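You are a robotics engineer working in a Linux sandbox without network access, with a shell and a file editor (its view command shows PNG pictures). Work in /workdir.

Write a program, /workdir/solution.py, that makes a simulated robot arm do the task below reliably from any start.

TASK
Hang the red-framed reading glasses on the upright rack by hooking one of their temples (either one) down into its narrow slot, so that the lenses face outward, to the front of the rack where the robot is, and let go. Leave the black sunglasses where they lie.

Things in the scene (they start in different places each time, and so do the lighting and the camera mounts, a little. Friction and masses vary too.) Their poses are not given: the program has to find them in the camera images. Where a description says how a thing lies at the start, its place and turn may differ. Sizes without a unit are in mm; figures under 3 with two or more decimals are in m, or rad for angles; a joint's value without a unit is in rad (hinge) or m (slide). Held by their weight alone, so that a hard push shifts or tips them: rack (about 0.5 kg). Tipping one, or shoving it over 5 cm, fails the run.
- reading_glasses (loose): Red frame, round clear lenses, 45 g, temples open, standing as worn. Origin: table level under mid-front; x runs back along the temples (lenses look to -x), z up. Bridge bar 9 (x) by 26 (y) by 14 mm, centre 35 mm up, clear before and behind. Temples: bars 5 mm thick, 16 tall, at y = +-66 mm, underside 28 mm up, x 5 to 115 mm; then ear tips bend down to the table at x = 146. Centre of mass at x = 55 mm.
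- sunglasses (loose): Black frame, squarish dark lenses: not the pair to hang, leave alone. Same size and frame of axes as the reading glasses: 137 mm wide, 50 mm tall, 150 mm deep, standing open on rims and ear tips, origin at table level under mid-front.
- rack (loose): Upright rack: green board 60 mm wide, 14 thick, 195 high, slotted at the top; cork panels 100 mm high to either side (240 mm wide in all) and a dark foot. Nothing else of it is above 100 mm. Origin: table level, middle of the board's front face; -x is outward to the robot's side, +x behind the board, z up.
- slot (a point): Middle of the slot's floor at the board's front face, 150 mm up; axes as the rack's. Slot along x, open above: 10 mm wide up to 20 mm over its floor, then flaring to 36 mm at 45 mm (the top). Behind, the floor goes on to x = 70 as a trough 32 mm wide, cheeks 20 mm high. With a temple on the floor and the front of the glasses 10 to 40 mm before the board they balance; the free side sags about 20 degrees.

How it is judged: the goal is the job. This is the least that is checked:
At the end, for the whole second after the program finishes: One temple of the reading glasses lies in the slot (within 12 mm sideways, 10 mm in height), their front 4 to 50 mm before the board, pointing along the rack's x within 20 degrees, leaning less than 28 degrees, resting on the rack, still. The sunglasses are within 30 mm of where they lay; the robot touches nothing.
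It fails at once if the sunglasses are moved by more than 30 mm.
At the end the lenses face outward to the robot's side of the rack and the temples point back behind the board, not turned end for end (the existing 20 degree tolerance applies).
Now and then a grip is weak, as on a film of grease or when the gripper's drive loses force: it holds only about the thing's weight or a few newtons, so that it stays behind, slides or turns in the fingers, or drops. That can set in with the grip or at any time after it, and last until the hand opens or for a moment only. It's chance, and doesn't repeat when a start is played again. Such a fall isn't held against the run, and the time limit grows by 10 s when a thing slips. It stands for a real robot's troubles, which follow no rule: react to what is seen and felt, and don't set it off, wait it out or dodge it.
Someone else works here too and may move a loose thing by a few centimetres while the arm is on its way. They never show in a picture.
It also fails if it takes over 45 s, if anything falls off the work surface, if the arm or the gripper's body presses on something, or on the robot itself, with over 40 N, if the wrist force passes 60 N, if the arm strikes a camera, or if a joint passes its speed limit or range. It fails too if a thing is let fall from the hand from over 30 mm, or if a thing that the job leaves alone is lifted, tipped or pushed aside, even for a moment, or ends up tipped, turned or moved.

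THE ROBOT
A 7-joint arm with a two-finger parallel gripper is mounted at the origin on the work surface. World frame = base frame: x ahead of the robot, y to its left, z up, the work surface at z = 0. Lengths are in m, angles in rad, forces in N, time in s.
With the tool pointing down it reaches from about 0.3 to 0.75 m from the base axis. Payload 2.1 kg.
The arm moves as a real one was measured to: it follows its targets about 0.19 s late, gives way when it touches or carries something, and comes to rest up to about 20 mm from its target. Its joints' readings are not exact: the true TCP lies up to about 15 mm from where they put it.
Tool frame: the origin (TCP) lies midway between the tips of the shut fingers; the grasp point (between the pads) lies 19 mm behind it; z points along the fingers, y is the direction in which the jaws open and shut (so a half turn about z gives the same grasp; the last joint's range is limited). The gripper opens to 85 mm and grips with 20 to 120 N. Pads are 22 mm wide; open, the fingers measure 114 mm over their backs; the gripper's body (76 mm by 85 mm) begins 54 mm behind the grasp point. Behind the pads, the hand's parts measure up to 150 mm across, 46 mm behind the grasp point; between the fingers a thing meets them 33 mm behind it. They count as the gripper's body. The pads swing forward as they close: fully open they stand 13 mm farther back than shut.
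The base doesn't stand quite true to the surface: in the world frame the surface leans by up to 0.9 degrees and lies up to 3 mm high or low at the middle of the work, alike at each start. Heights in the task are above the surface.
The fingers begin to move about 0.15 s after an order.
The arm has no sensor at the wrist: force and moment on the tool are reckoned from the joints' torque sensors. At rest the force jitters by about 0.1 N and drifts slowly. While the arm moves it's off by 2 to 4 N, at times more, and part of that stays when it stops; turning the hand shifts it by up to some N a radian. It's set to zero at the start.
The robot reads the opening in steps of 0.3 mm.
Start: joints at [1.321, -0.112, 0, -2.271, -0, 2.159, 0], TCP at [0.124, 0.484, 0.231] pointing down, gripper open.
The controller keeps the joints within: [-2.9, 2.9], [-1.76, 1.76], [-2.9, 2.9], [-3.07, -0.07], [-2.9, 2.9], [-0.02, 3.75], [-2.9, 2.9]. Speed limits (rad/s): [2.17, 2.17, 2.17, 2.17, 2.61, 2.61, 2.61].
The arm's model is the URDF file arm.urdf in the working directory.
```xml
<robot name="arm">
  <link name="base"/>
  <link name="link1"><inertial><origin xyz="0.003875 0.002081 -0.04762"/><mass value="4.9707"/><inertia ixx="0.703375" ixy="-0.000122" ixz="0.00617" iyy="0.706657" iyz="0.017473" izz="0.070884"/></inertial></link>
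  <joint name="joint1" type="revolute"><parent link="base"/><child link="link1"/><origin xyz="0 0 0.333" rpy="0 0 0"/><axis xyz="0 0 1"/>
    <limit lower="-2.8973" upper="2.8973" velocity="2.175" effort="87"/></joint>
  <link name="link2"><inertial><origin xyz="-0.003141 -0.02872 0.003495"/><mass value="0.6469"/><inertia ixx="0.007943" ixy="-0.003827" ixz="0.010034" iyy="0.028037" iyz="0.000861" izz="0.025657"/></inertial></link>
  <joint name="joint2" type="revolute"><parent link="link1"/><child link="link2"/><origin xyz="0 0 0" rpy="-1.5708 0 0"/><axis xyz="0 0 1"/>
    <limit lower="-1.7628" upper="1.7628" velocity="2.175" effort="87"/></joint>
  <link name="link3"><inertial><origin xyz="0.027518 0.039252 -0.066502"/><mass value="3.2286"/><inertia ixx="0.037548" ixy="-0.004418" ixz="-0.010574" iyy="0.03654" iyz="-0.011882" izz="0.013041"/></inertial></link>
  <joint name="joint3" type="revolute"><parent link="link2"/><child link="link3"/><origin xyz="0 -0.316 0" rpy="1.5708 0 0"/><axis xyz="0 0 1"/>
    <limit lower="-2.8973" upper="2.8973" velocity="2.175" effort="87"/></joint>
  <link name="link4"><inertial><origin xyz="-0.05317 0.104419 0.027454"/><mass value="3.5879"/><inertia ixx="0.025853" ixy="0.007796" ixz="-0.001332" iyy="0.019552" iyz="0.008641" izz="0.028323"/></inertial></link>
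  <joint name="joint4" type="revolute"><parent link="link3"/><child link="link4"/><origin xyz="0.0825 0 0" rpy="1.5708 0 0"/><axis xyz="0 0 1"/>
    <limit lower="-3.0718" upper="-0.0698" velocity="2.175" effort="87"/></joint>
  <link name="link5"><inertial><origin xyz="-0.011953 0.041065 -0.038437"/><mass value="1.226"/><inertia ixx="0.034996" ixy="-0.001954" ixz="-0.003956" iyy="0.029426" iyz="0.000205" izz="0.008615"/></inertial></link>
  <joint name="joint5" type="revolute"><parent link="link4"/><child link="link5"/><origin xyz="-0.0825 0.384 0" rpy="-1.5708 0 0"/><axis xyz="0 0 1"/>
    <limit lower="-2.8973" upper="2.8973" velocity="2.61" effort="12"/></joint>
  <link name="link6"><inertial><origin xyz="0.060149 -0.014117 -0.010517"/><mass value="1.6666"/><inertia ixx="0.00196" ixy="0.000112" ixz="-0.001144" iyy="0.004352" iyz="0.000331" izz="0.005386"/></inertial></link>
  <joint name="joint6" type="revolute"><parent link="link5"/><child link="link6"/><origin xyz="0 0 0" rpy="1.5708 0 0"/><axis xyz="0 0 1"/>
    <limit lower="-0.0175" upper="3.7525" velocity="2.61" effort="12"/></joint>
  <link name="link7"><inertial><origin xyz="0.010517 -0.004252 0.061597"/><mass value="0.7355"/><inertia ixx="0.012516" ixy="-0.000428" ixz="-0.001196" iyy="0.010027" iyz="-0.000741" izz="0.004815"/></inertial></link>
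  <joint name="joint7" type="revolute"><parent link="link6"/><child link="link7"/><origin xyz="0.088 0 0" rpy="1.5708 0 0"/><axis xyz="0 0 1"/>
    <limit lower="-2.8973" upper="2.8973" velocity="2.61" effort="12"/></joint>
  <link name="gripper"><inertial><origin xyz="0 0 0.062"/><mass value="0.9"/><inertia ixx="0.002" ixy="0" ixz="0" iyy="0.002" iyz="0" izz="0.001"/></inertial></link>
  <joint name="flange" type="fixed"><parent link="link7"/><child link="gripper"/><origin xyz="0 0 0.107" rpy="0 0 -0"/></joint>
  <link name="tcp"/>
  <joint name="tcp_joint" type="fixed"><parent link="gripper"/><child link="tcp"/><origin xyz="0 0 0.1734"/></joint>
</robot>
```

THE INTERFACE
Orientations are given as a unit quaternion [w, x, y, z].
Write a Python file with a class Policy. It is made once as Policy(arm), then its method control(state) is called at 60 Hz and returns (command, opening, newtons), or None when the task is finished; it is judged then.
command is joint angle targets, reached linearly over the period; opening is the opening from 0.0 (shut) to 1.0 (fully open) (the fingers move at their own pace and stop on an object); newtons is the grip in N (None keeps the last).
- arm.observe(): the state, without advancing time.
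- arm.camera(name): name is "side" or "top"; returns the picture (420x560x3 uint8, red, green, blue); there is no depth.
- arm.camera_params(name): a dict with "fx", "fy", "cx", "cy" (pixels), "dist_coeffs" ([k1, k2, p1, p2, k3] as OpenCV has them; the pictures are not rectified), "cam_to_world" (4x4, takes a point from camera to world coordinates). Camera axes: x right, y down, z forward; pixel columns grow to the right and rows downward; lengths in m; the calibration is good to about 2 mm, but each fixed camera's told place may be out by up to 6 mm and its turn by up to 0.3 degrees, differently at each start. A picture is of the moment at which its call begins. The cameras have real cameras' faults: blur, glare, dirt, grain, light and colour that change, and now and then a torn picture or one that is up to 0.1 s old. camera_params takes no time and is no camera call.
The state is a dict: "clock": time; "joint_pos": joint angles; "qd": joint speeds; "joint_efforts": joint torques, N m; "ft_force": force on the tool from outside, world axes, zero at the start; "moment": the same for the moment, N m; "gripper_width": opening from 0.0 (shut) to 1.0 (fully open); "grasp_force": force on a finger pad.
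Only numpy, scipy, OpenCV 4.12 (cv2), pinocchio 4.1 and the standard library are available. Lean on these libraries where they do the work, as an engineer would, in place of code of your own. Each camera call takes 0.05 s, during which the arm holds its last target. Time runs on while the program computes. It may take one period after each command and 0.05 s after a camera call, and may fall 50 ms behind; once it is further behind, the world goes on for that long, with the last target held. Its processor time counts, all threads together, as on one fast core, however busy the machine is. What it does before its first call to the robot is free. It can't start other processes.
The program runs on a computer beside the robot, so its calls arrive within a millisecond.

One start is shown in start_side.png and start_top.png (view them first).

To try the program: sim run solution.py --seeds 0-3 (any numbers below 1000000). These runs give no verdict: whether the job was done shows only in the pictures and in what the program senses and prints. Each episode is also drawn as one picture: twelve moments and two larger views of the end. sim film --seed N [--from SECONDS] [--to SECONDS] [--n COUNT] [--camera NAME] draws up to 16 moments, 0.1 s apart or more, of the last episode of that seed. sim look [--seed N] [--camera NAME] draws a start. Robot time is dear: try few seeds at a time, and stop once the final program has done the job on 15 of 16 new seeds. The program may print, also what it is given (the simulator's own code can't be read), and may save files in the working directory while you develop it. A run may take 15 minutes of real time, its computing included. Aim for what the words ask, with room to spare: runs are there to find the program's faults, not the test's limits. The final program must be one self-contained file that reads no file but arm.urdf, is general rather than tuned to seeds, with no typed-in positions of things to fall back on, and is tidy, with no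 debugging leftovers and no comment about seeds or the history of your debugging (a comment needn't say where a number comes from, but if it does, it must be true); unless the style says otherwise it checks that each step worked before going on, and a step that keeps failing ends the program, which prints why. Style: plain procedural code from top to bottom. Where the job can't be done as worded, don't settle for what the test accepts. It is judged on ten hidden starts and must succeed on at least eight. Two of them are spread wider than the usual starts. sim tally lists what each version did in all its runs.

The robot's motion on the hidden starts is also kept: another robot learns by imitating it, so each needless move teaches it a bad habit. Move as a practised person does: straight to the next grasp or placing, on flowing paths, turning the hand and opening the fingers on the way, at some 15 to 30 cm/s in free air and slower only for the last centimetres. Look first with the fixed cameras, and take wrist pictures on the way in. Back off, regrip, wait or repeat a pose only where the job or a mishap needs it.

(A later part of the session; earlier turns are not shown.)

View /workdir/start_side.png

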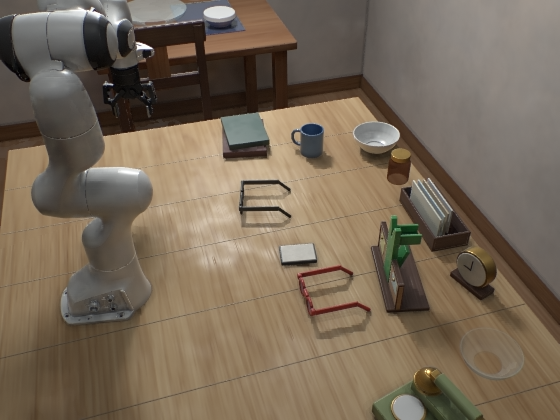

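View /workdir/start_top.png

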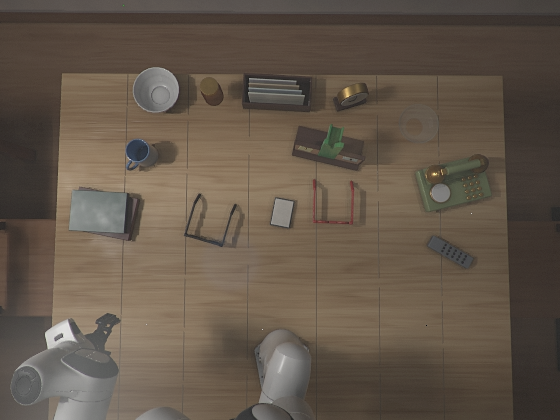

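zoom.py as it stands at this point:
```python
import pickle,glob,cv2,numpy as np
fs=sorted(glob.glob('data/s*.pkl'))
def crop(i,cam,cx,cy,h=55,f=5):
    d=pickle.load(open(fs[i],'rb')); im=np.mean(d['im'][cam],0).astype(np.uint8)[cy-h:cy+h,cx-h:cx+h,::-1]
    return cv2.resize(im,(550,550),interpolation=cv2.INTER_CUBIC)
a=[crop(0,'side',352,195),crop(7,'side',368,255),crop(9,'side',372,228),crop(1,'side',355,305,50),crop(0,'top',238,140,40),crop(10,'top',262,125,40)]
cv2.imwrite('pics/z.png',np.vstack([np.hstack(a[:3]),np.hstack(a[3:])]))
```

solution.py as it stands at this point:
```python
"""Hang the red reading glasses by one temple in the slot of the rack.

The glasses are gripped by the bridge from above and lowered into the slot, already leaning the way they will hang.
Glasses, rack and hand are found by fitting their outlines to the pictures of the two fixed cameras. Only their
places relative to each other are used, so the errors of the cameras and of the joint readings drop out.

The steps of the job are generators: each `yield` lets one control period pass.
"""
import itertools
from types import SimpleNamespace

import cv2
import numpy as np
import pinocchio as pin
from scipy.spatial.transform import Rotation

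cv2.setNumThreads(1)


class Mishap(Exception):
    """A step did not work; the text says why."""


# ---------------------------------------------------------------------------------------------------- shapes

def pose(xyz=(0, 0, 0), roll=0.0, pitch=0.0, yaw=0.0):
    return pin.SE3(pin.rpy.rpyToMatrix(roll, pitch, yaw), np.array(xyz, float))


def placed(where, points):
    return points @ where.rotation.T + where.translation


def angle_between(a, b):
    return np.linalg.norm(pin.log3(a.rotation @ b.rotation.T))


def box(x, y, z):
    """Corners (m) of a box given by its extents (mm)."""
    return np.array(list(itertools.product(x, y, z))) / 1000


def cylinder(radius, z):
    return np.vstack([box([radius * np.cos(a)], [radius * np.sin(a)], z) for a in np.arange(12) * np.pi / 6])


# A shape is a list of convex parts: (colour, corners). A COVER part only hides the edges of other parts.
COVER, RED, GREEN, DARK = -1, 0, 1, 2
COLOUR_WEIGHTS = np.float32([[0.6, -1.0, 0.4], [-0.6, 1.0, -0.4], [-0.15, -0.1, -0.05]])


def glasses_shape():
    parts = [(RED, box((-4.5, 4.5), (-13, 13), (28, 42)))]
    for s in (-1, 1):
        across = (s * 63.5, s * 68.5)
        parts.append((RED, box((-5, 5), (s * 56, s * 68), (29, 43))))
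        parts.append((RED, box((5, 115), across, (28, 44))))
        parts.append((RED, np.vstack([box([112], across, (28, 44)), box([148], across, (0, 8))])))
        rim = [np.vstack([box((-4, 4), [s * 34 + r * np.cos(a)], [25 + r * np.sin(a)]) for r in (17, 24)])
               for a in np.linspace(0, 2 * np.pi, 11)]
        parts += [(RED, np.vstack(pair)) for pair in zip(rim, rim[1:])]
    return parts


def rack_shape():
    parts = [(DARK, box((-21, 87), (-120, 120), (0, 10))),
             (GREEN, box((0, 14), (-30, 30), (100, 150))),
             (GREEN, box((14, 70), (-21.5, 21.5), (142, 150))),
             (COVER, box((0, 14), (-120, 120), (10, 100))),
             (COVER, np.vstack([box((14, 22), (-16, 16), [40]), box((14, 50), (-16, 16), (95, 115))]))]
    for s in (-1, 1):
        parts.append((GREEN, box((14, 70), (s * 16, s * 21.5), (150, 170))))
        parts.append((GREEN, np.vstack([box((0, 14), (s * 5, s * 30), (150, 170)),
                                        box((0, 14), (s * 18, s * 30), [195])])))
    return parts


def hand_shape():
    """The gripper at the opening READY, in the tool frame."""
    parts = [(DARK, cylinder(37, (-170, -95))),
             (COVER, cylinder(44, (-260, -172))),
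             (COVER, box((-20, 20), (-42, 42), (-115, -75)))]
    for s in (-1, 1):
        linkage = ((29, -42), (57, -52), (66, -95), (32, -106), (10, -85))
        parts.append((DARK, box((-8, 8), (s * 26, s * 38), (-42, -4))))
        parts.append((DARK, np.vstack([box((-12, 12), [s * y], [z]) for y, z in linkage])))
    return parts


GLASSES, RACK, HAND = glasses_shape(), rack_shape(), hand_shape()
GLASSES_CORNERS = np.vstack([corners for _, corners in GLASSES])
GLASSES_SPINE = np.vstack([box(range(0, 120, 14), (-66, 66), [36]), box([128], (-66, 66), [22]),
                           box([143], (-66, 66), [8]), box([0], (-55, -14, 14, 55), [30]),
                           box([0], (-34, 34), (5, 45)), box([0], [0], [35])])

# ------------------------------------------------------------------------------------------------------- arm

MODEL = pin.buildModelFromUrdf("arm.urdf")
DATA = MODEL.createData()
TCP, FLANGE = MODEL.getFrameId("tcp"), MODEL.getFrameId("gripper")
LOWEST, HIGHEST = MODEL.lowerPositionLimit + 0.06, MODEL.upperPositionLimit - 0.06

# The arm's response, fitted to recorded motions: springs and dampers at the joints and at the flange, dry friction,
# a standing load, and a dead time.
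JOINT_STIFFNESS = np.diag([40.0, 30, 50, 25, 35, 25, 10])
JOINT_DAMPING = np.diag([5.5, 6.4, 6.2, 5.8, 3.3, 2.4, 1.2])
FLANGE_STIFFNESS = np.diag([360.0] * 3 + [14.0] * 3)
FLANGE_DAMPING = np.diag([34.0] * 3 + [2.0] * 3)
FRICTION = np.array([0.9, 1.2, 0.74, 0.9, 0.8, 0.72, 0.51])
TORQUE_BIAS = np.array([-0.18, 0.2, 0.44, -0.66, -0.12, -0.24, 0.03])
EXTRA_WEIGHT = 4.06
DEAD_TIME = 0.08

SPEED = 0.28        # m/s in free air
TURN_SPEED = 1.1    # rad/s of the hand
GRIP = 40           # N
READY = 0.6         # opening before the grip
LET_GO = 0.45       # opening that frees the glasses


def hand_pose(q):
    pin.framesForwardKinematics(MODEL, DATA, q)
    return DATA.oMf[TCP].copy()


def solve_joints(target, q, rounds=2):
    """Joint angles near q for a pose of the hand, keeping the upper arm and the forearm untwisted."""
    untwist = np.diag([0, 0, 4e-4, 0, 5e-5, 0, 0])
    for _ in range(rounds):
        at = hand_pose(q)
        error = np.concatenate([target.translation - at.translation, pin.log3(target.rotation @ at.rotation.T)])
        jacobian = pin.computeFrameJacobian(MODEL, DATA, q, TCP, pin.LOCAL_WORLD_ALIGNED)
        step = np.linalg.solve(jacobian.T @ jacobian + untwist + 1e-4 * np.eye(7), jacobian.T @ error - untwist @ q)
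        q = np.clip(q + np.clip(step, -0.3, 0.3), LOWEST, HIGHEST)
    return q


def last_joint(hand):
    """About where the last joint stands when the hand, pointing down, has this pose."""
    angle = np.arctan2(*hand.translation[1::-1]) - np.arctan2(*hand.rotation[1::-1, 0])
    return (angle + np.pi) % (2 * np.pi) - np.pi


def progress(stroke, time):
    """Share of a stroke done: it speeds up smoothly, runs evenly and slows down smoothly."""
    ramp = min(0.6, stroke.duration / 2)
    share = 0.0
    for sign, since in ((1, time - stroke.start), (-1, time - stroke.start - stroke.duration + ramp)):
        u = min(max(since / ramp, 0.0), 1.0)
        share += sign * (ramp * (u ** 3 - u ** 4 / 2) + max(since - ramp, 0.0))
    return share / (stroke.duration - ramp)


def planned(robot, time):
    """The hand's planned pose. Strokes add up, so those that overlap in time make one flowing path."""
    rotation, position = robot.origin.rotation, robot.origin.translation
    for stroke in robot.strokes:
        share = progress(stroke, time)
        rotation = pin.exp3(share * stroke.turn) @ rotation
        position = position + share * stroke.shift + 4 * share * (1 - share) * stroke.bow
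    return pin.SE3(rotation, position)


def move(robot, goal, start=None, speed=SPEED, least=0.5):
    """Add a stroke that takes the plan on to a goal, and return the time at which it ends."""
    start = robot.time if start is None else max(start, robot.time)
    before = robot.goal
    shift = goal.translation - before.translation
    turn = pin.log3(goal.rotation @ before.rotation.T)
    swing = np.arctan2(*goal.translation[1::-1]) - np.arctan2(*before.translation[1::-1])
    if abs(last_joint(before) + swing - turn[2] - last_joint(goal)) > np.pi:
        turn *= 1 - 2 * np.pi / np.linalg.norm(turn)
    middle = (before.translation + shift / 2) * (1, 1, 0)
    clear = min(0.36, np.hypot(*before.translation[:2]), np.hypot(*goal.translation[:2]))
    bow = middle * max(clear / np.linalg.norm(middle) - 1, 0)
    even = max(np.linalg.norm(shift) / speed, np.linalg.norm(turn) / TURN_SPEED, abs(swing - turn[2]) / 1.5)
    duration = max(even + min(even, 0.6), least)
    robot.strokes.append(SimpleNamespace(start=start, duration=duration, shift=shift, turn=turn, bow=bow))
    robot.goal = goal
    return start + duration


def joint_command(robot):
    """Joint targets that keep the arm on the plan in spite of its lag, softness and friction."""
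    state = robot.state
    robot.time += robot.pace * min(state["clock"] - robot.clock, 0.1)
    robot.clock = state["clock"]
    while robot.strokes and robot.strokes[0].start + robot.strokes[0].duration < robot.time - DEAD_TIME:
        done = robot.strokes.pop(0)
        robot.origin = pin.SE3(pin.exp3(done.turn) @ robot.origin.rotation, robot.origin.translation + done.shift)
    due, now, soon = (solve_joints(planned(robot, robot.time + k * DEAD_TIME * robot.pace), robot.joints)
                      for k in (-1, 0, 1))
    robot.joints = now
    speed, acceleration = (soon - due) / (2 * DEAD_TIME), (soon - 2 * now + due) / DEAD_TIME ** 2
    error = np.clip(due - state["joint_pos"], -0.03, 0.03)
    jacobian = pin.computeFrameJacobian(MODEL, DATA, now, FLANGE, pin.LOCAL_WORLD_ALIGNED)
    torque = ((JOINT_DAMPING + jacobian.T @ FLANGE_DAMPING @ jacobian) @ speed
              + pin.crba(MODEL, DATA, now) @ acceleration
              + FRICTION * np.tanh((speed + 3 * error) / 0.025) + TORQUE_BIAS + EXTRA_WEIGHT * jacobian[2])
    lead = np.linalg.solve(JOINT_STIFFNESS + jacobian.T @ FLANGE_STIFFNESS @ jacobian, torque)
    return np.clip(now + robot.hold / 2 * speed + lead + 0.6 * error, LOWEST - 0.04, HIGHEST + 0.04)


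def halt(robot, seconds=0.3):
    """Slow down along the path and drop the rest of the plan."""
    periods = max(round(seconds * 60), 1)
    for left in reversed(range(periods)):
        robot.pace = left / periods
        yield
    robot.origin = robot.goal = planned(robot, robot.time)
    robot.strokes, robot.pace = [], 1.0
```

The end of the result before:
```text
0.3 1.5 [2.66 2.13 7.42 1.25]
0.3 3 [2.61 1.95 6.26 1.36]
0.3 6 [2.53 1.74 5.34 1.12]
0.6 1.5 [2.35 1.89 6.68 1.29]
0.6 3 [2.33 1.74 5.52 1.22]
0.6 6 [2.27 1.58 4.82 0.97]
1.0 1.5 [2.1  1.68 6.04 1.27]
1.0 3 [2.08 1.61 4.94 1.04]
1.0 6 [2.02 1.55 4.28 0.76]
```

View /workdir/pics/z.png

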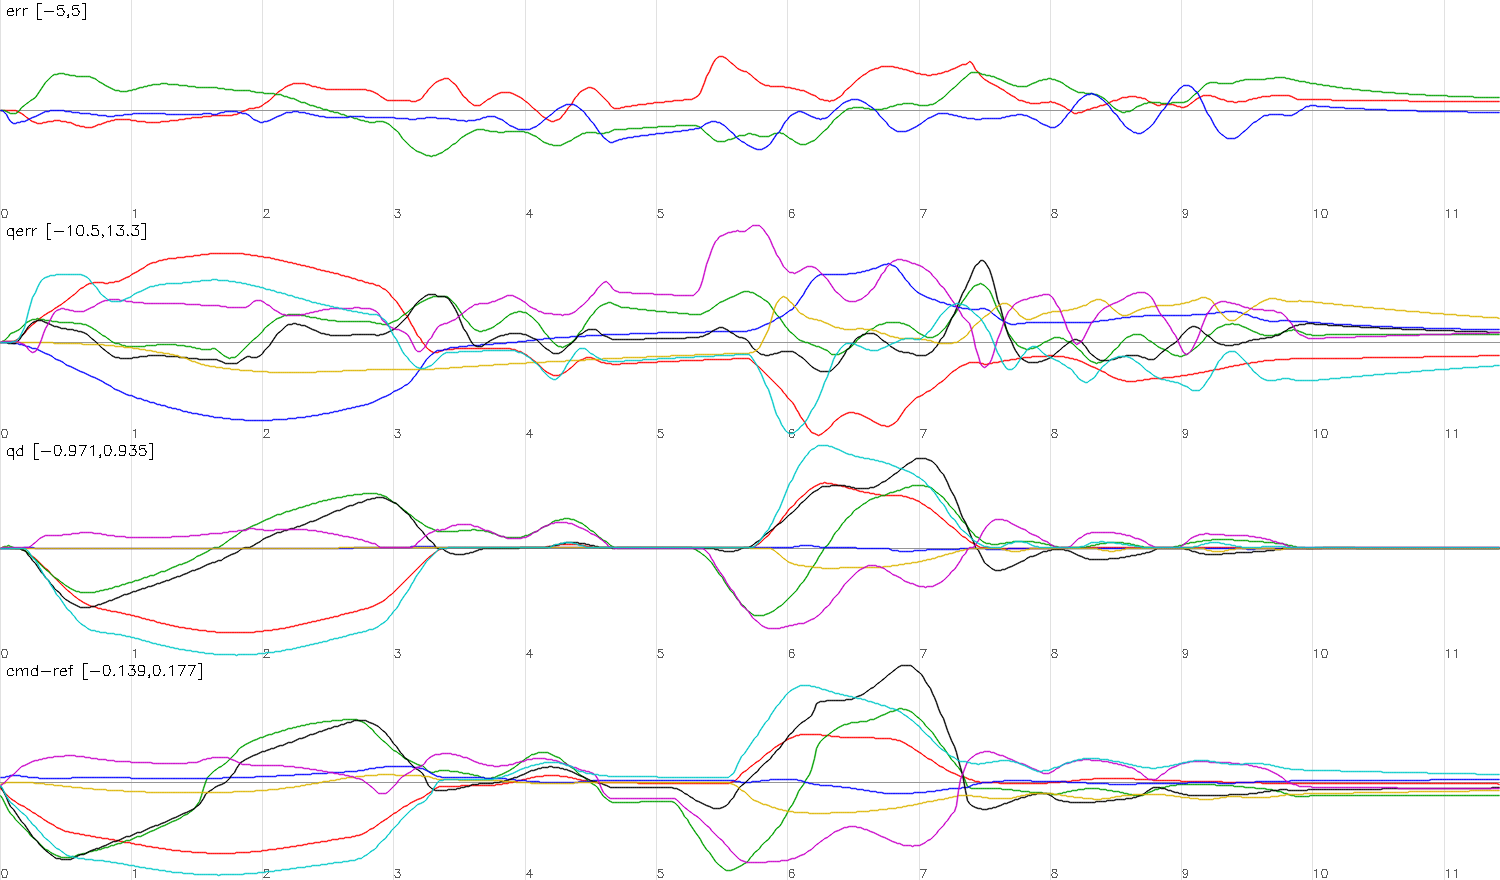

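```bash
cd /workdir; python3 - <<'E'
s=open('solution.py').read()
s=s.replace("speed + 3 * error","speed + 5 * error").replace("0.6 * error","0.8 * error")
s=s.replace("    ramp = min(0.6, stroke.duration / 2)\n    share = 0.0","    ramp, share = stroke.ramp, 0.0")
s=s.replace("speed=SPEED, least=0.5):","speed=SPEED, ramp=0.6):")
s=s.replace("""    duration = max(even + min(even, 0.6), least)
    robot.strokes.append(SimpleNamespace(start=start, duration=duration, shift=shift, turn=turn, bow=bow))""","""    duration = max(even, ramp) + ramp
    robot.strokes.append(SimpleNamespace(start=start, duration=duration, ramp=ramp, shift=shift, turn=turn, bow=bow))""")
s+='''
# ---------------------------------------------------------------------------------------------------- vision

# How far a pose may be from its guess: x, y, z (m) and turns about them (rad).
STANDING = np.array([0.03, 0.03, 0.005, 0.01, 0.01, 0.2])
PUSHED = np.array([0.03, 0.03, 0.001, 0.003, 0.003, 0.1])
HELD = np.array([0.008, 0.008, 0.008, 0.06, 0.04, 0.03])
FREE = np.array([0.03, 0.03, 0.03, 0.3, 0.3, 0.3])
READ = np.array([0.007, 0.007, 0.006, 0.005, 0.005, 0.005])
SEEN = 0.5          # share of an outline that must lie on edges
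NORMAL_STEPS = np.arange(-2.5, 2.51, 0.5)


def read_camera(arm, name):
    told = arm.camera_params(name)
    return SimpleNamespace(pose=pin.SE3(np.array(told["cam_to_world"], float)),
                           matrix=np.array([[told["fx"], 0, told["cx"]], [0, told["fy"], told["cy"]], [0, 0, 1.0]]),
                           distortion=np.array(told["dist_coeffs"], float))


def arm_balls(q):
    """Balls (centre, radius) that stand for the arm where it may block a camera's view."""
    hand = hand_pose(q)
    chain = [DATA.oMi[i].translation.copy() for i in (2, 3, 4, 5, 7)]
    links = list(zip(chain, chain[1:], (0.07, 0.07, 0.062, 0.055)))
    for start, end, radius in (((0, 0, -0.34), (0, 0, -0.2), 0.046), ((0, 0, -0.17), (0, 0, -0.09), 0.038),
                               ((0, -0.04, -0.075), (0, 0.04, -0.075), 0.02)):
        links.append((*placed(hand, np.array([start, end])), radius))
    return np.vstack([np.column_stack([np.linspace(a, b, 8), np.full(8, radius)]) for a, b, radius in links])


def make_view(camera, picture, q):
    """A picture as colour planes and their gradients, with the camera and the arm as they were at its moment."""
    planes = cv2.split(cv2.transform(cv2.GaussianBlur(picture.astype(np.float32), (5, 5), 0.6), COLOUR_WEIGHTS))
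    slopes = [cv2.merge([cv2.Scharr(p, -1, 1, 0, scale=1 / 32), cv2.Scharr(p, -1, 0, 1, scale=1 / 32)])
              for p in planes]
    noise = [max(1.5 * np.median(np.abs(slope[::6, ::6])), 0.5) for slope in slopes]
    return SimpleNamespace(**vars(camera), planes=planes, slopes=slopes, noise=noise,
                           hand=hand_pose(q), balls=arm_balls(q))


def look(robot, names=("top", "side")):
    """Take a picture with each camera, with a fresh joint target before each so that the arm keeps moving."""
    views = []
    for name in names:
        robot.hold = 0.05
        yield
        q = robot.arm.observe()["joint_pos"]
        views.append(make_view(robot.cameras[name], robot.arm.camera(name), q))
    robot.hold = 0.0
    return views


def riding(views):
    """The views shifted as if the hand had stood still where it was in the last one."""
    shifted = []
    for view in views:
        motion = views[-1].hand * view.hand.inverse()
        balls = np.column_stack([placed(motion, view.balls[:, :3]), view.balls[:, 3]])
        shifted.append(SimpleNamespace(**{**vars(view), "pose": motion * view.pose, "balls": balls}))
    return shifted


def project(view, points):
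    """Pixels of world points, and the pixels' derivatives by the points."""
    inverse = view.pose.inverse()
    pixels, jacobian = cv2.projectPoints(points, pin.log3(inverse.rotation), inverse.translation,
                                         view.matrix, view.distortion)
    return pixels[:, 0], jacobian[:, 3:6].reshape(-1, 2, 3) @ inverse.rotation


def behind_arm(view, points):
    rays, centres = points - view.pose.translation, view.balls[:, :3] - view.pose.translation
    distance = np.linalg.norm(rays, axis=1, keepdims=True)
    along = rays / distance @ centres.T
    return np.any((np.sum(centres ** 2, axis=1) - along ** 2 < view.balls[:, 3] ** 2) & (along < distance), axis=1)


def outline(shape, where, view):
    """The visible silhouette of a shape: points in its own frame, their outward normals in the picture, colours."""
    corners = np.vstack([part for _, part in shape])
    pixels = project(view, placed(where, corners))[0]
    first = np.cumsum([0] + [len(part) for _, part in shape])
    hulls = [a + cv2.convexHull(np.float32(pixels[a:b]), returnPoints=False).ravel() for a, b in zip(first, first[1:])]
    sides = [len(hull) for hull in hulls]
    tail, head = np.concatenate(hulls), np.concatenate([np.append(hull[1:], hull[0]) for hull in hulls])
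    colour = np.repeat([colour for colour, _ in shape], sides)
    along = pixels[head] - pixels[tail]
    length = np.linalg.norm(along, axis=1)
    normal = along[:, ::-1] * (1, -1) / length[:, None]
    count = np.round(length / 1.8).astype(int) * (colour != COVER)
    edge = np.repeat(np.arange(len(count)), count)
    share = ((np.arange(len(edge)) - (np.cumsum(count) - count)[edge] + 0.5) / count[edge])[:, None]
    points = corners[tail[edge]] * (1 - share) + corners[head[edge]] * share
    free = np.ones(len(edge), bool) if shape is HAND else ~behind_arm(view, placed(where, points))
    for gap in (0.3, 1.5):
        beside = pixels[tail[edge]] + share * along[edge] + gap * normal[edge]
        outside = beside @ normal.T - np.sum(pixels[tail] * normal, axis=1)
        free &= np.maximum.reduceat(outside, np.cumsum(sides) - sides, axis=1).min(axis=1) > 0
    return points[free], normal[edge][free], colour[edge][free]


def edge_strength(view, pixels, normal, colour):
    """How steeply each point's colour falls off outward, at several pixels for each (points x tries x 2)."""
    strength = np.zeros(pixels.shape[:2], np.float32)
    for c in np.unique(colour):
        mine = colour == c
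        slope = cv2.remap(view.slopes[c], np.float32(pixels[mine]), None, cv2.INTER_LINEAR)
        strength[mine] = -(slope[..., 0] * normal[mine, :1] + slope[..., 1] * normal[mine, 1:])
    return strength


def find_edges(view, pixels, normal, colour):
    """Distance along each normal to the nearest strong edge, and how far that edge is trusted (0 to 1)."""
    strength = edge_strength(view, pixels[:, None] + NORMAL_STEPS[:, None] * normal[:, None], normal, colour)
    best = np.argmax(strength * np.exp(-0.5 * (NORMAL_STEPS / 2.5) ** 2), axis=1)
    peak = np.clip(best, 1, len(NORMAL_STEPS) - 2)
    before, at, after = (strength[np.arange(len(peak)), peak + k] for k in (-1, 0, 1))
    bend = before - 2 * at + after
    offset = NORMAL_STEPS[peak] + 0.5 * np.clip(0.5 * (before - after) / np.minimum(bend, -1e-6), -1, 1)
    trust = np.where((best == peak) & (bend < 0), at, 0)
    for c in np.unique(colour):
        trust[colour == c] /= max(np.percentile(trust[colour == c], 70), 4 * view.noise[c])
    return offset, np.clip(trust, 0, 1)


def shift_scores(view, where, silhouette, shifts):
    """How well an outline lies on the picture's edges after each of some shifts in space."""
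    points, normal, colour = (column[::2] for column in silhouette)
    pixels, by_point = project(view, placed(where, points))
    moved = np.float32(pixels)[:, None] + np.float32(shifts @ by_point.mean(axis=0).T)
    strength = edge_strength(view, moved, normal, colour)
    return np.sum(np.sign(strength) * np.sqrt(np.abs(strength)), axis=0)


def shift_grid(across, up=0.0, step=0.003):
    axes = [np.arange(-round(reach / step), round(reach / step) + 1) * step for reach in (across, across, up)]
    return np.stack(np.meshgrid(*axes), -1).reshape(-1, 3)


NEAR, ON_TABLE, IN_AIR = shift_grid(0.018), shift_grid(0.06, step=0.004), shift_grid(0.02, 0.02, 0.004)


def fit(shape, guess, views, spread, shifts, camera_error=0.0015):
    """Fit a shape's pose to the edges in some views: first by trying shifts, then by robust least squares.

    Each camera's place may give by about camera_error. The result has the pose, the cameras' corrections, the share
    of the visible outline that lies on edges, and a score by which fits to the same views can be compared.
    """
    prior = 1 / np.concatenate([spread, np.full(3 * len(views), camera_error)]) ** 2
    state = np.zeros(len(prior))
    silhouettes = [outline(shape, guess, view) for view in views]
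    scores = [shift_scores(view, guess, s, shifts) if len(s[0]) > 20 else np.zeros(len(shifts))
              for view, s in zip(views, silhouettes)]
    state[:3] = shifts[np.argmax(sum(scores))]
    if camera_error > 0.003:
        state[6:] = np.concatenate([state[:3] - shifts[score.argmax()] for score in scores])
    for step in range(8):
        where = pin.SE3(pin.exp3(state[3:6]) @ guess.rotation, guess.translation + state[:3])
        if step in (0, 4):
            silhouettes = [outline(shape, where, view) for view in views]
        hessian, gradient, hits, tried, score = np.diag(prior), -prior * state, 0, 0, 0.0
        for i, (view, (points, normal, colour)) in enumerate(zip(views, silhouettes)):
            if len(points) <= 20:
                continue
            camera = slice(6 + 3 * i, 9 + 3 * i)
            pixels, by_point = project(view, placed(where, points) - state[camera])
            offset, trust = find_edges(view, pixels, normal, colour)
            weight = trust ** 2 / (1 + (offset / (2.0 if step < 4 else 0.7)) ** 2)
            pull = np.einsum("ni,nij->nj", normal, by_point)
            rows = np.zeros((len(points), len(prior)))
            rows[:, :3], rows[:, 3:6], rows[:, camera] = pull, np.cross(points @ where.rotation.T, pull), -pull
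            hessian += rows.T @ (rows * weight[:, None])
            gradient += rows.T @ (weight * offset)
            hits, tried = hits + np.sum((trust > 0.4) & (np.abs(offset) < 1)), tried + len(points)
            if step == 7:
                score += shift_scores(view, where, (points, normal, colour), -state[None, camera])[0]
        state += np.linalg.solve(hessian, gradient)
    return SimpleNamespace(pose=where, corrections=state[6:].reshape(-1, 3), share=hits / max(tried, 60), score=score)


def standing_out(view, colour, size):
    """Where a colour stands out from its surroundings in patches less than size pixels wide (0 to 1)."""
    plane = cv2.GaussianBlur(view.planes[colour], (0, 0), 1.0)
    plane = cv2.morphologyEx(plane, cv2.MORPH_TOPHAT, np.ones((size, size), np.uint8))
    floor, full = np.percentile(plane[::2, ::2], (90, 99.9))
    return np.clip((plane - floor) / max(full - floor, 3.0), 0, 1).astype(np.float32) ** 2


def sample(image, pixels):
    return cv2.remap(image, np.float32(pixels), None, cv2.INTER_LINEAR)


def densest_point(views, maps, heights, size):
    """The point over the table around which, within size metres, all the views' maps are strongest."""
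    grid = np.stack(np.meshgrid(np.arange(0.15, 0.92, 0.01), np.arange(-0.55, 0.56, 0.01), heights), -1)
    points, density = grid.reshape(-1, 3), 1.0
    for view, image in zip(views, maps):
        local = placed(view.pose.inverse(), points)
        pixels = (local / local[:, 2:] @ view.matrix.T)[:, :2].reshape(len(grid), -1, 2)
        width = int(size * view.matrix[0, 0] / local[:, 2].mean()) | 1
        spread = sample(cv2.blur(cv2.blur(image, (width, width)), (width, width)), pixels).ravel()
        density = density * (spread + 0.05 * spread.max())
    return points[density.argmax()]


def search_rack(views, camera_error=0.0015):
    top = densest_point(views, [standing_out(view, GREEN, 31) for view in views], [0.16], 0.04)
    guesses = [pose(top * (1, 1, 0), yaw=yaw) * pose((-0.022, 0, 0)) for yaw in np.radians(np.arange(-42, 43, 7))]
    shifts = shift_grid(0.028, step=0.004)
    guess = max(guesses, key=lambda g: sum(shift_scores(view, g, outline(RACK, g, view), shifts).max()
                                           for view in views))
    return fit(RACK, guess, views, STANDING, shift_grid(0.033), camera_error)


UPRIGHT = Rotation.from_euler("z", np.arange(0, 360, 8), degrees=True).as_matrix()
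ANY_WAY = np.concatenate([UPRIGHT, Rotation.random(2500, random_state=0).as_matrix()])


def search_glasses(views, rotations, heights, spread):
    """Find the glasses among some rotations, with their middle at about one of some heights."""
    maps = [standing_out(view, RED, 11) for view in views]
    centre = densest_point(views, maps, heights, 0.13)
    middle = GLASSES_SPINE.mean(axis=0)
    spines = np.float32((GLASSES_SPINE - middle) @ rotations.transpose(0, 2, 1))
    shifts = shift_grid(0.048, step=0.008) if len(heights) == 1 else shift_grid(0.03, 0.03, 0.015)
    if len(rotations) > len(UPRIGHT):
        shifts = shifts[np.abs(shifts).sum(axis=1) < 0.035]
    scores = np.zeros((len(rotations), len(shifts)))
    for view, image in zip(views, maps):
        image = np.sqrt(cv2.GaussianBlur(image, (0, 0), 2.5))
        pixel, by_point = (np.float32(a[0]) for a in project(view, centre[None]))
        pixels = pixel + spines @ by_point.T
        for k, shift in enumerate(np.float32(shifts @ by_point.T)):
            scores[:, k] += sample(image, pixels + shift).sum(axis=1)
    fits = []
    for i in np.argsort(-scores.max(axis=1))[:8 if len(rotations) > len(UPRIGHT) else 2]:
        guess = pin.SE3(rotations[i], centre + shifts[scores[i].argmax()] - rotations[i] @ middle)
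        fits.append(fit(GLASSES, guess, views, spread, NEAR))
    return fit(GLASSES, max(fits, key=lambda found: found.score).pose, views, spread, NEAR)

'''
open('solution.py','w').write(s)
E
cat > t3.py <<'E'
from solution import *
import pickle,glob,time
np.set_printoptions(precision=1,suppress=True,linewidth=200)
def pr(T): return np.r_[T.translation*1000,np.degrees(pin.rpy.matrixToRpy(T.rotation))]
def cams(p): return {n:read_camera(SimpleNamespace(camera_params=p.get),n) for n in('top','side')}
if __name__=='__main__':
  for f in sorted(glob.glob('data/s*.pkl')):
    d=pickle.load(open(f,'rb'));C=cams(d['p']);t=[time.process_time()]
    V=[make_view(C[n],d['im'][n][1],d['st']['joint_pos']) for n in C];t.append(time.process_time())
    r=search_rack(V,.005);t.append(time.process_time())
    for v,c in zip(V,r.corrections): v.pose.translation+=c
    g=search_glasses(V,UPRIGHT,[GLASSES_SPINE[:,2].mean()],STANDING);t.append(time.process_time())
    a=search_glasses(V,ANY_WAY,np.arange(.03,.2,.02),FREE);t.append(time.process_time())
    bad=[fit(GLASSES,pose((0,s,0))*g.pose,V,FREE,NEAR).share for s in(-.2,.2,.05)]+[fit(GLASSES,g.pose*pose((0,0,.05),roll=np.pi),V,FREE,NEAR).share,fit(RACK,pose((-.1,0,0))*r.pose,V,PUSHED,NEAR).share]
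    print(f[5:8],pr(r.pose),'%.2f'%r.share,pr(g.pose),'%.2f'%g.share,pr(a.pose)-pr(g.pose),'%.2f'%a.share,np.int32(np.array(bad)*100),np.int32(np.diff(t)*1e3))
E
OMP_NUM_THREADS=1 python3 t3.py
```

```text
s00 [680.6 145.7  -1.6  -0.4  -0.1  10. ] 1.00 [446.5 185.8   0.2  -0.4   0.8 -22.1] 0.92 [-0.2 -0.2  0.8 -0.   0.5  0.1] 0.91 [10  5 35 56 29] [ 50 245 248 927]
s01 [712.2 -15.   -3.7  -0.2  -0.1  -4.8] 0.80 [ 492.3 -238.    -0.2    0.3    0.6   20.7] 0.99 [-0.1 -0.1  0.3  0.1  0.2  0.1] 0.99 [10  1 21 70 39] [ 54 262 360 810]
s02 [616.5 -75.8   1.4  -0.3  -0.7  -1.8] 0.96 [458.4 194.7   0.   -0.4  -0.2 -18.6] 0.97 [-0.  -0.1  0.2 -0.2 -0.1 -0.1] 0.97 [23  7 35 56 23] [ 29 237 284 837]
s03 [658.   70.1  -0.3  -0.6  -0.2  -2. ] 0.97 [488.8 321.9  -1.   -0.4   0.4 -19.4] 0.99 [-0.2 -0.2  0.4 -0.1  0.3  0.1] 0.98 [ 4 10 30 82 31] [ 34 269 293 892]
s04 [640.8  30.3  -1.8  -0.5  -0.3  -1.8] 0.97 [ 435.3 -222.3    2.1   -0.5    0.3    3.7] 0.98 [-0.1 -0.1  0.2 -0.1  0.1  0. ] 0.99 [ 4 15 19 66 27] [ 28 176 302 900]
s05 [648.2 114.5  -1.8  -0.6  -0.4  -2. ] 0.84 [ 381.1 -193.3   -2.3    0.4   -0.3  -10. ] 0.95 [ 0.1  0.1 -0.4  0.1 -0.2 -0. ] 0.96 [12  4 32 80 36] [ 23 180 225 759]
s06 [ 553.5 -178.7    2.1   -0.5   -0.8  -14.2] 0.90 [378.  326.3   1.3  -0.5   0.5  -5.7] 0.99 [-0.1 -0.3  0.6 -0.1  0.2  0. ] 0.99 [ 6 25 21 79 30] [ 25 185 263 673]
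s07 [625.  -84.7  -0.2  -0.4  -0.4  -9.1] 0.96 [380.3 315.4  -2.6  -0.3   0.2  12.9] 0.98 [-0.  -0.1  0.1 -0.1  0.1  0. ] 0.98 [ 9 23 32 68 31] [ 23 187 278 857]
s08 [668.7  38.7   0.1  -0.6  -0.4  -6.7] 0.99 [ 408.2 -121.4    1.8   -0.1    0.5  -12.4] 0.99 [-0.2 -0.1  0.5  0.   0.3  0.1] 0.99 [ 6  4 39 56 30] [ 18 226 290 701]
s09 [691.5  22.4  -0.2  -0.4  -0.5 -14.1] 0.95 [ 501.8 -296.6    1.    -0.1    0.2   12.8] 0.93 [-0.  -0.   0.1 -0.   0.   0. ] 0.93 [12  7 24 48 30] [ 32 222 263 971]
s10 [706.   74.7   2.2  -0.3  -0.1   2. ] 0.98 [463.4 190.1   4.3  -0.4   0.5 -16.2] 0.98 [-0.2 -0.3  0.9 -0.   0.4  0.1] 0.99 [ 3  5 32 81 28] [ 34 217 293 892]
s11 [590.8  84.4   2.9  -0.5  -0.5   4.9] 0.86 [356.9 247.8   1.4  -0.3   0.6 -21.2] 0.95 [-0.3 -0.3  1.3 -0.1  0.7  0.1] 0.94 [10 12 32 46 25] [ 30 304 327 875]
s12 [620.7 -27.9  -1.   -0.5  -0.1 -11.4] 0.80 [ 510.  -226.9   -3.8    0.3   -0.1  -14.6] 0.99 [-4.  -1.6 70.7 82.4 -7.  -4.7] 0.67 [ 8  8 30 57 35] [ 28 218 286 843]
s13 [702.9 -89.2   1.   -0.3  -0.1 -11.8] 0.96 [ 453.7 -181.9    2.5   -0.2    0.3  -11.1] 0.99 [-0.1 -0.1  0.4 -0.1  0.1  0. ] 0.99 [ 7  7 28 57 25] [ 23 214 277 997]
s14 [710.3 113.8  -4.4  -0.4  -0.    4.4] 0.95 [ 353.7 -320.8   -0.     0.2    0.1   16.7] 0.94 [-0.   0.   0.1  0.   0.1  0. ] 0.95 [10  6 17 51 27] [ 29 203 292 717]
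s15 [650.5 159.9  -1.   -0.5  -0.1   1.4] 0.97 [410.3 394.    1.1  -0.4   0.6 -20.8] 0.90 [-0.3 -0.3  0.8 -0.1  0.6  0.1] 0.89 [ 6 36 27 72 34] [ 20 207 268 721]
```

```bash
cd /workdir; sed -i 's/^SEEN = 0.5 /SEEN = 0.6 /' solution.py; cp solution.py head.py; cat > task.py <<'E'

# ------------------------------------------------------------------------------------------------------- job

GRASP = pin.SE3(np.array([[0.0, 1, 0], [1, 0, 0], [0, 0, -1]]), np.array([0, 0, 0.019]))   # in the glasses' frame
TEMPLE = np.array([0.025, -0.066, 0.036])   # the point of the right-hand temple that goes to the board's face
SEAT = np.array([0, 0, 0.158])              # where that point is when the temple lies in the slot
LEAN = np.radians(12)
CARRY_HEIGHT = 0.12                         # of the temple above its seat
STAGES = (0.06, 0.03, 0.0)                  # heights above the seat on the way down
RACK_BLOCKS = [box((-21, 87), (-120, 120), (0, 10)), box((0, 14), (-120, 120), (0, 100)),
               box((0, 14), (-30, 30), (0, 195)), box((14, 70), (-22, 22), (40, 170))]
HAND_POINTS = np.vstack([box((-12, 12), (-38, 38), (-25, 0)), box((-18, 18), (-68, 68), (-100, -75, -50)),
                         cylinder(40, (-180, -140, -100))])
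ATTEMPTS = 5


def raised(where, height):
    return pose((0, 0, height)) * where


def hooked(rack, height):
    """Pose of the glasses with their temple at a height above its seat."""
    return rack * pose(SEAT + (0, 0, height), roll=-LEAN) * pose(-TEMPLE)


def off_seat(rack, glasses):
    """How far the temple is from its seat, along the rack's axes."""
    return placed(rack.inverse() * glasses, TEMPLE) - SEAT


def hangs(rack, glasses):
    """Whether one of the temples lies in the slot, the lenses to the front."""
    relative = rack.inverse() * glasses
    roll, pitch, yaw = np.abs(pin.rpy.matrixToRpy(relative.rotation))
    seated = any(np.all(np.abs(placed(relative, TEMPLE * (1, s, 1)) - SEAT) < (0.018, 0.008, 0.008)) for s in (1, -1))
    return seated and roll < np.radians(27) and max(pitch, yaw) < np.radians(15)


def rack_distance(rack, points):
    local = placed(rack.inverse(), points)
    return min(np.linalg.norm(local - np.clip(local, block[0], block[-1]), axis=1).min() for block in RACK_BLOCKS)


def plan_clears_rack(robot, points, end, margin):
    """Whether some points of the hand's frame keep a margin from the rack, or what they have at the plan's ends."""
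    path = [placed(planned(robot, time), points) for time in np.linspace(robot.time, end, 24)]
    margin = min(margin, 0.8 * rack_distance(robot.rack, path[0]), 0.8 * rack_distance(robot.rack, path[-1]))
    return rack_distance(robot.rack, np.vstack(path)) >= margin


def width(robot):
    return robot.state["gripper_width"] * 0.085


def until(robot, time, force_limit=20):
    """Follow the plan up to a time, watching the grip and the force on the hand."""
    start = force = robot.state["ft_force"]
    while robot.time < time:
        force = force + 0.3 * (robot.state["ft_force"] - force)
        if np.linalg.norm(force - start) > force_limit:
            yield from halt(robot, 0.05)
            raise Mishap("the hand ran into something")
        if robot.held is not None and width(robot) < 0.003:
            raise Mishap("the glasses slipped out of the fingers")
        yield


def survey(robot):
    """Find the rack and the glasses, and bring the two cameras into agreement on the rack."""
    for _ in range(ATTEMPTS):
        views = yield from look(robot)
        rack = search_rack(views, camera_error=0.005)
        if rack.share < SEEN:
            continue
        for view, correction in zip(views, rack.corrections):
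            view.pose.translation += correction
        glasses = search_glasses(views, UPRIGHT, [GLASSES_SPINE[:, 2].mean()], STANDING)
        if glasses.share >= SEEN:
            robot.rack, robot.glasses = rack.pose, glasses.pose
            return
    raise Mishap("the rack or the red glasses can't be made out")


def choose_grasp(robot):
    """Of the two ways round to grip the bridge, the one with less turning that the last joint can reach."""
    def cost(grasp):
        at_ends = [abs(last_joint(where * grasp)) for where in (robot.glasses, hooked(robot.rack, 0))]
        return angle_between(robot.goal, robot.glasses * grasp) + 100 * max(max(at_ends) - 2.65, 0)
    return min((GRASP, GRASP * pose(yaw=np.pi)), key=cost)


def reach(robot):
    """Bring the open fingers around the bridge, taking a last look at glasses and hand on the way down."""
    robot.opening = READY
    grasp = choose_grasp(robot)
    above = robot.glasses * raised(grasp, 0.09)
    strokes, before = list(robot.strokes), robot.goal
    end = move(robot, above)
    if not plan_clears_rack(robot, HAND_POINTS, end, 0.03):
        robot.strokes, robot.goal = strokes, before
        end = move(robot, raised(before, max(0.25 - before.translation[2], 0)), ramp=0.4)
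        end = move(robot, raised(above, robot.goal.translation[2] - above.translation[2]), end - 0.4)
        end = move(robot, above, end - 0.4)
    end = move(robot, robot.glasses * raised(grasp, 0.05), end - 0.5, ramp=0.45)
    yield from until(robot, end - 0.35)

    for _ in range(ATTEMPTS):
        views = yield from look(robot)
        spread = PUSHED if robot.glasses.rotation[2, 2] > 0.995 else HELD
        glasses = fit(GLASSES, robot.glasses, views, spread, ON_TABLE)
        hand = fit(HAND, views[-1].hand, views[-1:], READ, IN_AIR)
        if glasses.share < SEEN:
            continue
        robot.glasses = glasses.pose
        if hand.share >= SEEN - 0.15:
            robot.misread = hand.pose.translation - views[-1].hand.translation
        goal = pose(-robot.misread) * robot.glasses * grasp
        aside = (robot.goal.inverse() * goal).translation[:2]
        if np.linalg.norm(aside) < 0.018:
            yield from until(robot, move(robot, goal, speed=0.12, ramp=0.4) - 0.12, force_limit=10)
            return
        yield from until(robot, move(robot, goal * pose((0, 0, -0.05)), ramp=0.35) - 0.1)
    raise Mishap("the glasses are not where they were seen")


def grip(robot):
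    robot.opening = 0.0
    end, firm = robot.time + 1.0, 0
    while firm < 3 and robot.time < end:
        firm = firm + 1 if robot.state["grasp_force"] > GRIP / 2 else 0
        yield
    if not 0.005 < width(robot) < 0.014:
        raise Mishap(f"the fingers closed to {width(robot) * 1000:.0f} mm, which is not the bridge")
    robot.held = hand_pose(robot.state["joint_pos"]).inverse() * robot.glasses
    robot.picked_at = robot.glasses


def measure_held(robot, views):
    """Update how the glasses sit in the hand. Returns whether they were seen."""
    hand = views[-1].hand
    glasses = fit(GLASSES, hand * robot.held, riding(views), HELD, IN_AIR)
    if glasses.share >= SEEN:
        robot.held = hand.inverse() * glasses.pose
    return glasses.share >= SEEN


def carry(robot):
    """Lift the glasses and swing them over the rack, setting off sideways as early as the rack allows."""
    goal = hooked(robot.rack, CARRY_HEIGHT) * robot.held.inverse()
    start = robot.time
    lifted = move(robot, raised(robot.goal, goal.translation[2] - robot.goal.translation[2]), ramp=0.45)
    strokes, before = list(robot.strokes), robot.goal
    for set_off in np.arange(start + 0.3, lifted + 0.15, 0.15):
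        robot.strokes, robot.goal = list(strokes), before
        end = max(move(robot, goal, set_off), lifted)
        if plan_clears_rack(robot, placed(robot.held, GLASSES_SPINE), end, 0.035):
            break
    yield from until(robot, start + 0.6)
    views = yield from look(robot)
    fit(GLASSES, views[-1].hand * robot.held, riding(views), HELD, IN_AIR)
    end = move(robot, hooked(robot.rack, STAGES[0]) * robot.held.inverse(), end - 0.45, ramp=0.45)
    yield from until(robot, end - 0.32)


def lower_into_slot(robot):
    """Lower the temple in stages, aiming each by a fresh look at both the rack and the glasses."""
    stage = 0
    for _ in range(3 * ATTEMPTS):
        views = yield from look(robot)
        rack = fit(RACK, robot.rack, views, PUSHED, ON_TABLE)
        if rack.share < SEEN or not measure_held(robot, views):
            continue
        robot.rack = rack.pose
        miss = off_seat(robot.rack, robot.goal * robot.held)
        if stage == len(STAGES) - 1 and hangs(robot.rack, views[-1].hand * robot.held):
            return
        aligned = abs(miss[0]) < 0.02 and abs(miss[1]) < 0.011
        stage = min(stage + 1, len(STAGES) - 1) if aligned else 0
        end = move(robot, hooked(robot.rack, STAGES[stage]) * robot.held.inverse(), speed=0.1, ramp=0.38)
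        yield from until(robot, end - (0.42 if 0 < stage < len(STAGES) - 1 else 0.08), force_limit=10)
    raise Mishap("the temple could not be brought into the slot")


def let_go(robot, opening):
    """Open the fingers and draw them back along their length."""
    robot.held, robot.opening = None, opening
    end = move(robot, robot.goal * pose((0, 0, -0.07)), robot.time + 0.3, ramp=0.4)
    yield from until(robot, end)


def confirm(robot):
    for _ in range(3):
        views = yield from look(robot)
        rack = fit(RACK, robot.rack, views, PUSHED, NEAR)
        guess = rack.pose * pose(SEAT, roll=-np.radians(19)) * pose(-TEMPLE)
        glasses = fit(GLASSES, guess, views, HELD, IN_AIR)
        if min(rack.share, glasses.share) >= SEEN and hangs(rack.pose, glasses.pose):
            return
    raise Mishap("the glasses do not hang in the slot")


def hang_glasses(robot):
    try:
        yield from survey(robot)
        yield from reach(robot)
        yield from grip(robot)
        yield from carry(robot)
        yield from lower_into_slot(robot)
        yield from let_go(robot, LET_GO)
        yield from confirm(robot)
        print("The glasses hang in the slot.")
    except Mishap as why:
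        print(f"Giving up at {robot.clock:.1f}: {why}.")
        yield from halt(robot)
        for _ in range(40):
            yield
        yield from look(robot)


class Policy:
    def __init__(self, arm):
        cameras = {name: read_camera(arm, name) for name in ("top", "side")}
        state = arm.observe()
        hand = hand_pose(state["joint_pos"])
        self.robot = SimpleNamespace(
            arm=arm, cameras=cameras, state=state, clock=state["clock"], opening=1.0,
            time=0.0, pace=1.0, hold=0.0, origin=hand, goal=hand, strokes=[], joints=np.array(state["joint_pos"]),
            rack=None, glasses=None, held=None, picked_at=None, misread=np.zeros(3))
        self.steps = hang_glasses(self.robot)

    def control(self, state):
        self.robot.state = state
        try:
            next(self.steps)
        except StopIteration:
            return None
        return joint_command(self.robot), self.robot.opening, GRIP
E
cat > devtail.py <<'E'

import pickle,sys,os
_fit,_mv,_P=fit,make_view,Policy
LOG=dict(ticks=[],views=[],fits=[]);R=[None]
def _pr(T): return np.r_[T.translation*1000,np.degrees(pin.rpy.matrixToRpy(T.rotation))]
def make_view(camera,picture,q):
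    v=_mv(camera,picture,q);v.id=len(LOG['views'])
    LOG['views'].append((R[0].clock,camera.pose.homogeneous,camera.matrix,camera.distortion,picture,q));return v
def fit(shape,guess,views,*a,**k):
    r=_fit(shape,guess,views,*a,**k);who=sys._getframe(1).f_code.co_name;n='G' if shape is GLASSES else 'R' if shape is RACK else 'H'
    LOG['fits'].append((n,who,[v.id for v in views],guess.homogeneous,r.pose.homogeneous,r.share))
    if who!='search_glasses' or len(a[0]) and sys._getframe(1).f_locals.get('fits') and guess is not sys._getframe(1).f_locals.get('guess'):
        d=np.r_[(r.pose.translation-guess.translation)*1e3,np.degrees(pin.log3(r.pose.rotation@guess.rotation.T))]
        x=''
        if who.startswith('search'): d=_pr(r.pose)
        if n=='G' and R[0].rack is not None and who not in('reach','carry'): x='seat '+str(np.round(off_seat(R[0].rack,r.pose)*1e3,1))+' rpy '+str(np.round(_pr(R[0].rack.inverse()*r.pose)[3:]))
        print(f"{R[0].clock:5.2f} {n} {who[:8]:8s} {r.share:.2f}",' '.join('%5.1f'%x for x in d),x)
    return r
class Policy(_P):
    def control(s,st):
        R[0]=r=s.robot;o=_P.control(s,st)
        LOG['ticks'].append((st,planned(r,r.time-DEAD_TIME).homogeneous,o))
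        if o is None:
            n='%d_%d'%tuple(np.round(LOG['views'][0][1][:2,3]*1e4));print('log',n,'end %.1f'%st['clock']);pickle.dump(LOG,open(f'data/r_{n}.pkl','wb'))
        return o
E
cat > mk.sh <<'E'
cat head.py task.py > solution.py; cat solution.py devtail.py > dev.py
E
sh mk.sh; sim run dev.py --seeds 3-6
```

```text
seed 3: ran (11.61 s, 0.17 s of it while the program computed)
  peaks (forces smoothed over 0.04 s; joint_speed as a share of its limit): {'wrist_N': 2.78, 'joint_speed': 0.36}; upsets: ['rack was moved 25 mm at 2.5 s']
  printed:
     0.02 R search_r 0.96 640.8  30.3  -1.9  -0.5  -0.3  -1.8 
     0.02 G search_g 0.98 435.2 -222.4   2.2  -0.5   0.3   3.6 
     3.64 G reach    0.76   0.2   0.4   0.0   0.0   0.0  -0.1 
     3.64 H reach    0.60  -1.9   0.8   1.3   0.1   0.1   0.0 
     5.49 G carry    0.62   0.6   1.4   2.0   1.1   0.1  -0.4 
     7.22 R lower_in 0.88 -12.6  22.6  -0.3  -0.0  -0.0   0.0 
     7.22 G measure_ 0.76  -3.8  -0.3  -2.4  -0.8   1.2  -0.1 seat [-3.2  0.6 69.4] rpy [-13.   1.  -0.]
     7.94 R lower_in 0.95  -0.1  -0.9  -0.0  -0.0  -0.0  -0.1 
     7.94 G measure_ 0.81  -0.7  -1.1  -0.0   0.1  -0.1   0.1 seat [-0.7 -2.  59.9] rpy [-12.  -0.   0.]
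     8.32 R lower_in 0.91  -0.1  -0.0   0.1  -0.0  -0.0   0.0 
     8.32 G measure_ 0.75   0.5  -0.1  -1.0   0.1  -0.0   0.0 seat [-0.2  0.1 45.1] rpy [-12.  -0.   0.]
     9.04 R lower_in 0.90   0.2  -0.2   0.0  -0.0  -0.0  -0.0 
     9.04 G measure_ 0.75  -0.7  -0.6   0.8  -0.7  -0.3  -0.4 seat [-1.4  1.   1.4] rpy [-13.  -0.  -0.]
    10.19 R confirm  0.92  -0.1  -0.1   0.1  -0.0   0.0  -0.0 
    10.19 G confirm  0.80  -1.3  -0.9  -2.3  -2.8   0.5  -0.3 seat [-1.2  1.7  0. ] rpy [-22.   0.  -0.]
    The glasses hang in the slot.
    log 4341_310 end 10.3
seed 4: ran (9.16 s, 0.26 s of it while the program computed)
  peaks (forces smoothed over 0.04 s; joint_speed as a share of its limit): {'wrist_N': 2.52, 'joint_speed': 0.4}
  printed:
     0.02 R search_r 0.98 658.2  70.3  -0.4  -0.6  -0.1  -2.0 
     0.02 G search_g 0.97 488.7 322.0  -0.9  -0.4   0.6 -19.3 
     2.39 G reach    0.97  -0.1   0.2   0.1  -0.0   0.0   0.0 
     2.39 H reach    0.73 -11.8   0.2  -2.8   0.1   0.2   0.0 
     4.22 G carry    0.89  -1.9   1.2   1.5   0.5   1.4   0.1 
     5.51 R lower_in 0.93  -0.2   0.2   0.1  -0.0  -0.0   0.1 
     5.51 G measure_ 0.77  -0.9   9.1  -2.0   0.9   0.6  -0.1 seat [-1.6  8.8 66.6] rpy [-11.   1.  -0.]
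     5.89 R lower_in 0.90   0.1  -0.2   0.0  -0.0  -0.0   0.0 
     5.89 G measure_ 0.81  -0.0   2.4  -0.2   0.9   0.6  -0.0 seat [-0.3  6.3 43.9] rpy [-11.   1.  -0.]
     6.61 R lower_in 0.89  -0.0   0.0   0.0  -0.0   0.0   0.0 
     6.61 G measure_ 0.74  -0.5  -2.3   0.4  -1.4  -0.6  -0.4 seat [-1.1  0.3  2.7] rpy [-13.  -1.  -0.]
     7.74 R confirm  0.93   0.1   0.0   0.2  -0.0   0.0  -0.1 
     7.74 G confirm  0.80  -1.1  -0.8  -2.5  -2.7   0.4  -0.4 seat [-1.   1.8 -0.1] rpy [-22.   0.  -1.]
    The glasses hang in the slot.
    log 4106_177 end 7.8
seed 5: ran (11.04 s, 0.19 s of it while the program computed)
  peaks (forces smoothed over 0.04 s; joint_speed as a share of its limit): {'wrist_N': 3.1, 'joint_speed': 0.43}
  printed:
     0.02 R search_r 0.83 648.2 114.5  -1.6  -0.6  -0.4  -2.1 
     0.02 G search_g 0.96 381.1 -193.2  -2.2   0.4  -0.3 -10.0 
     3.49 G reach    0.93   0.2   0.3  -0.0   0.0  -0.0  -0.1 
     3.49 H reach    0.69  -5.5   3.3   2.7   0.1   0.2  -0.0 
     5.36 G carry    0.80   1.0   1.5   0.4   0.2  -0.3  -1.0 
     7.38 R lower_in 0.82   0.1   0.3  -0.1  -0.1  -0.0  -0.0 
     7.38 G measure_ 0.74  -3.1   0.8   5.7  -1.6   1.5  -0.5 seat [-2.7  2.3 77.9] rpy [-14.   2.  -0.]
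     7.76 R lower_in 0.81  -0.0  -0.1   0.0  -0.1  -0.0  -0.0 
     7.76 G measure_ 0.74  -0.1  -0.1  -0.1  -0.1  -0.5  -0.2 seat [-2.2  1.3 50.2] rpy [-13.   0.  -0.]
     8.47 R lower_in 0.80   0.1  -0.2   0.1  -0.0   0.0  -0.0 
     8.47 G measure_ 0.73   0.0  -0.6   0.5  -0.3   0.0  -0.3 seat [-0.   0.5  1.6] rpy [-12.   0.  -0.]
     9.62 R confirm  0.83  -0.1  -0.1   0.2  -0.0   0.0   0.0 
     9.62 G confirm  0.82  -0.2  -1.4  -0.5  -2.5   0.5  -0.1 seat [0.1 1.  1.7] rpy [-22.   0.  -0.]
    The glasses hang in the slot.
    log 4194_426 end 9.7
seed 6: ran (9.59 s, 0.23 s of it while the program computed)
  peaks (forces smoothed over 0.04 s; joint_speed as a share of its limit): {'wrist_N': 2.56, 'joint_speed': 0.35}
  printed:
     0.02 R search_r 0.94 553.7 -178.7   1.9  -0.5  -0.8 -14.1 
     0.02 G search_g 0.99 377.9 326.2   1.2  -0.6   0.5  -5.6 
     2.02 G reach    0.96   0.3   0.2   0.1   0.0  -0.0  -0.4 
     2.02 H reach    0.78  -4.7  -0.1  -1.9   0.0   0.2  -0.0 
     3.84 G carry    0.92  -2.6   2.5   1.0   0.5   1.4  -0.5 
     5.94 R lower_in 0.93   0.2   0.3  -0.3  -0.0  -0.1  -0.1 
     5.94 G measure_ 0.85   1.7  11.2  -3.4   1.7  -0.1  -0.4 seat [-1.6 11.2 65.9] rpy [-10.   0.  -0.]
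     6.33 R lower_in 0.86  -0.0  -0.1   0.0  -0.1  -0.1   0.0 
     6.33 G measure_ 0.78   0.3   0.1  -0.6   0.2  -0.1  -0.3 seat [-0.9  5.1 42.5] rpy [-11.   0.  -0.]
     7.04 R lower_in 0.91   0.2  -0.1  -0.1  -0.0  -0.0  -0.1 
     7.04 G measure_ 0.78  -0.6  -0.8   1.1  -0.7   0.3   0.0 seat [0.1 0.9 1.6] rpy [-13.   0.   0.]
     8.18 R confirm  0.89  -0.0   0.0  -0.1  -0.0   0.0   0.0 
     8.18 G confirm  0.86  -1.2  -1.2  -1.6  -2.2   1.3  -0.0 seat [-0.1  1.1  0.1] rpy [-22.   1.   0.]
    The glasses hang in the slot.
    log 4466_166 end 8.2
seed 3 drawn, picture: /workdir/pics/film_23_3.png
seed 4 drawn, picture: /workdir/pics/film_23_4.png
seed 5 drawn, picture: /workdir/pics/film_23_5.png
seed 6 drawn, picture: /workdir/pics/film_23_6.png
4 run
```

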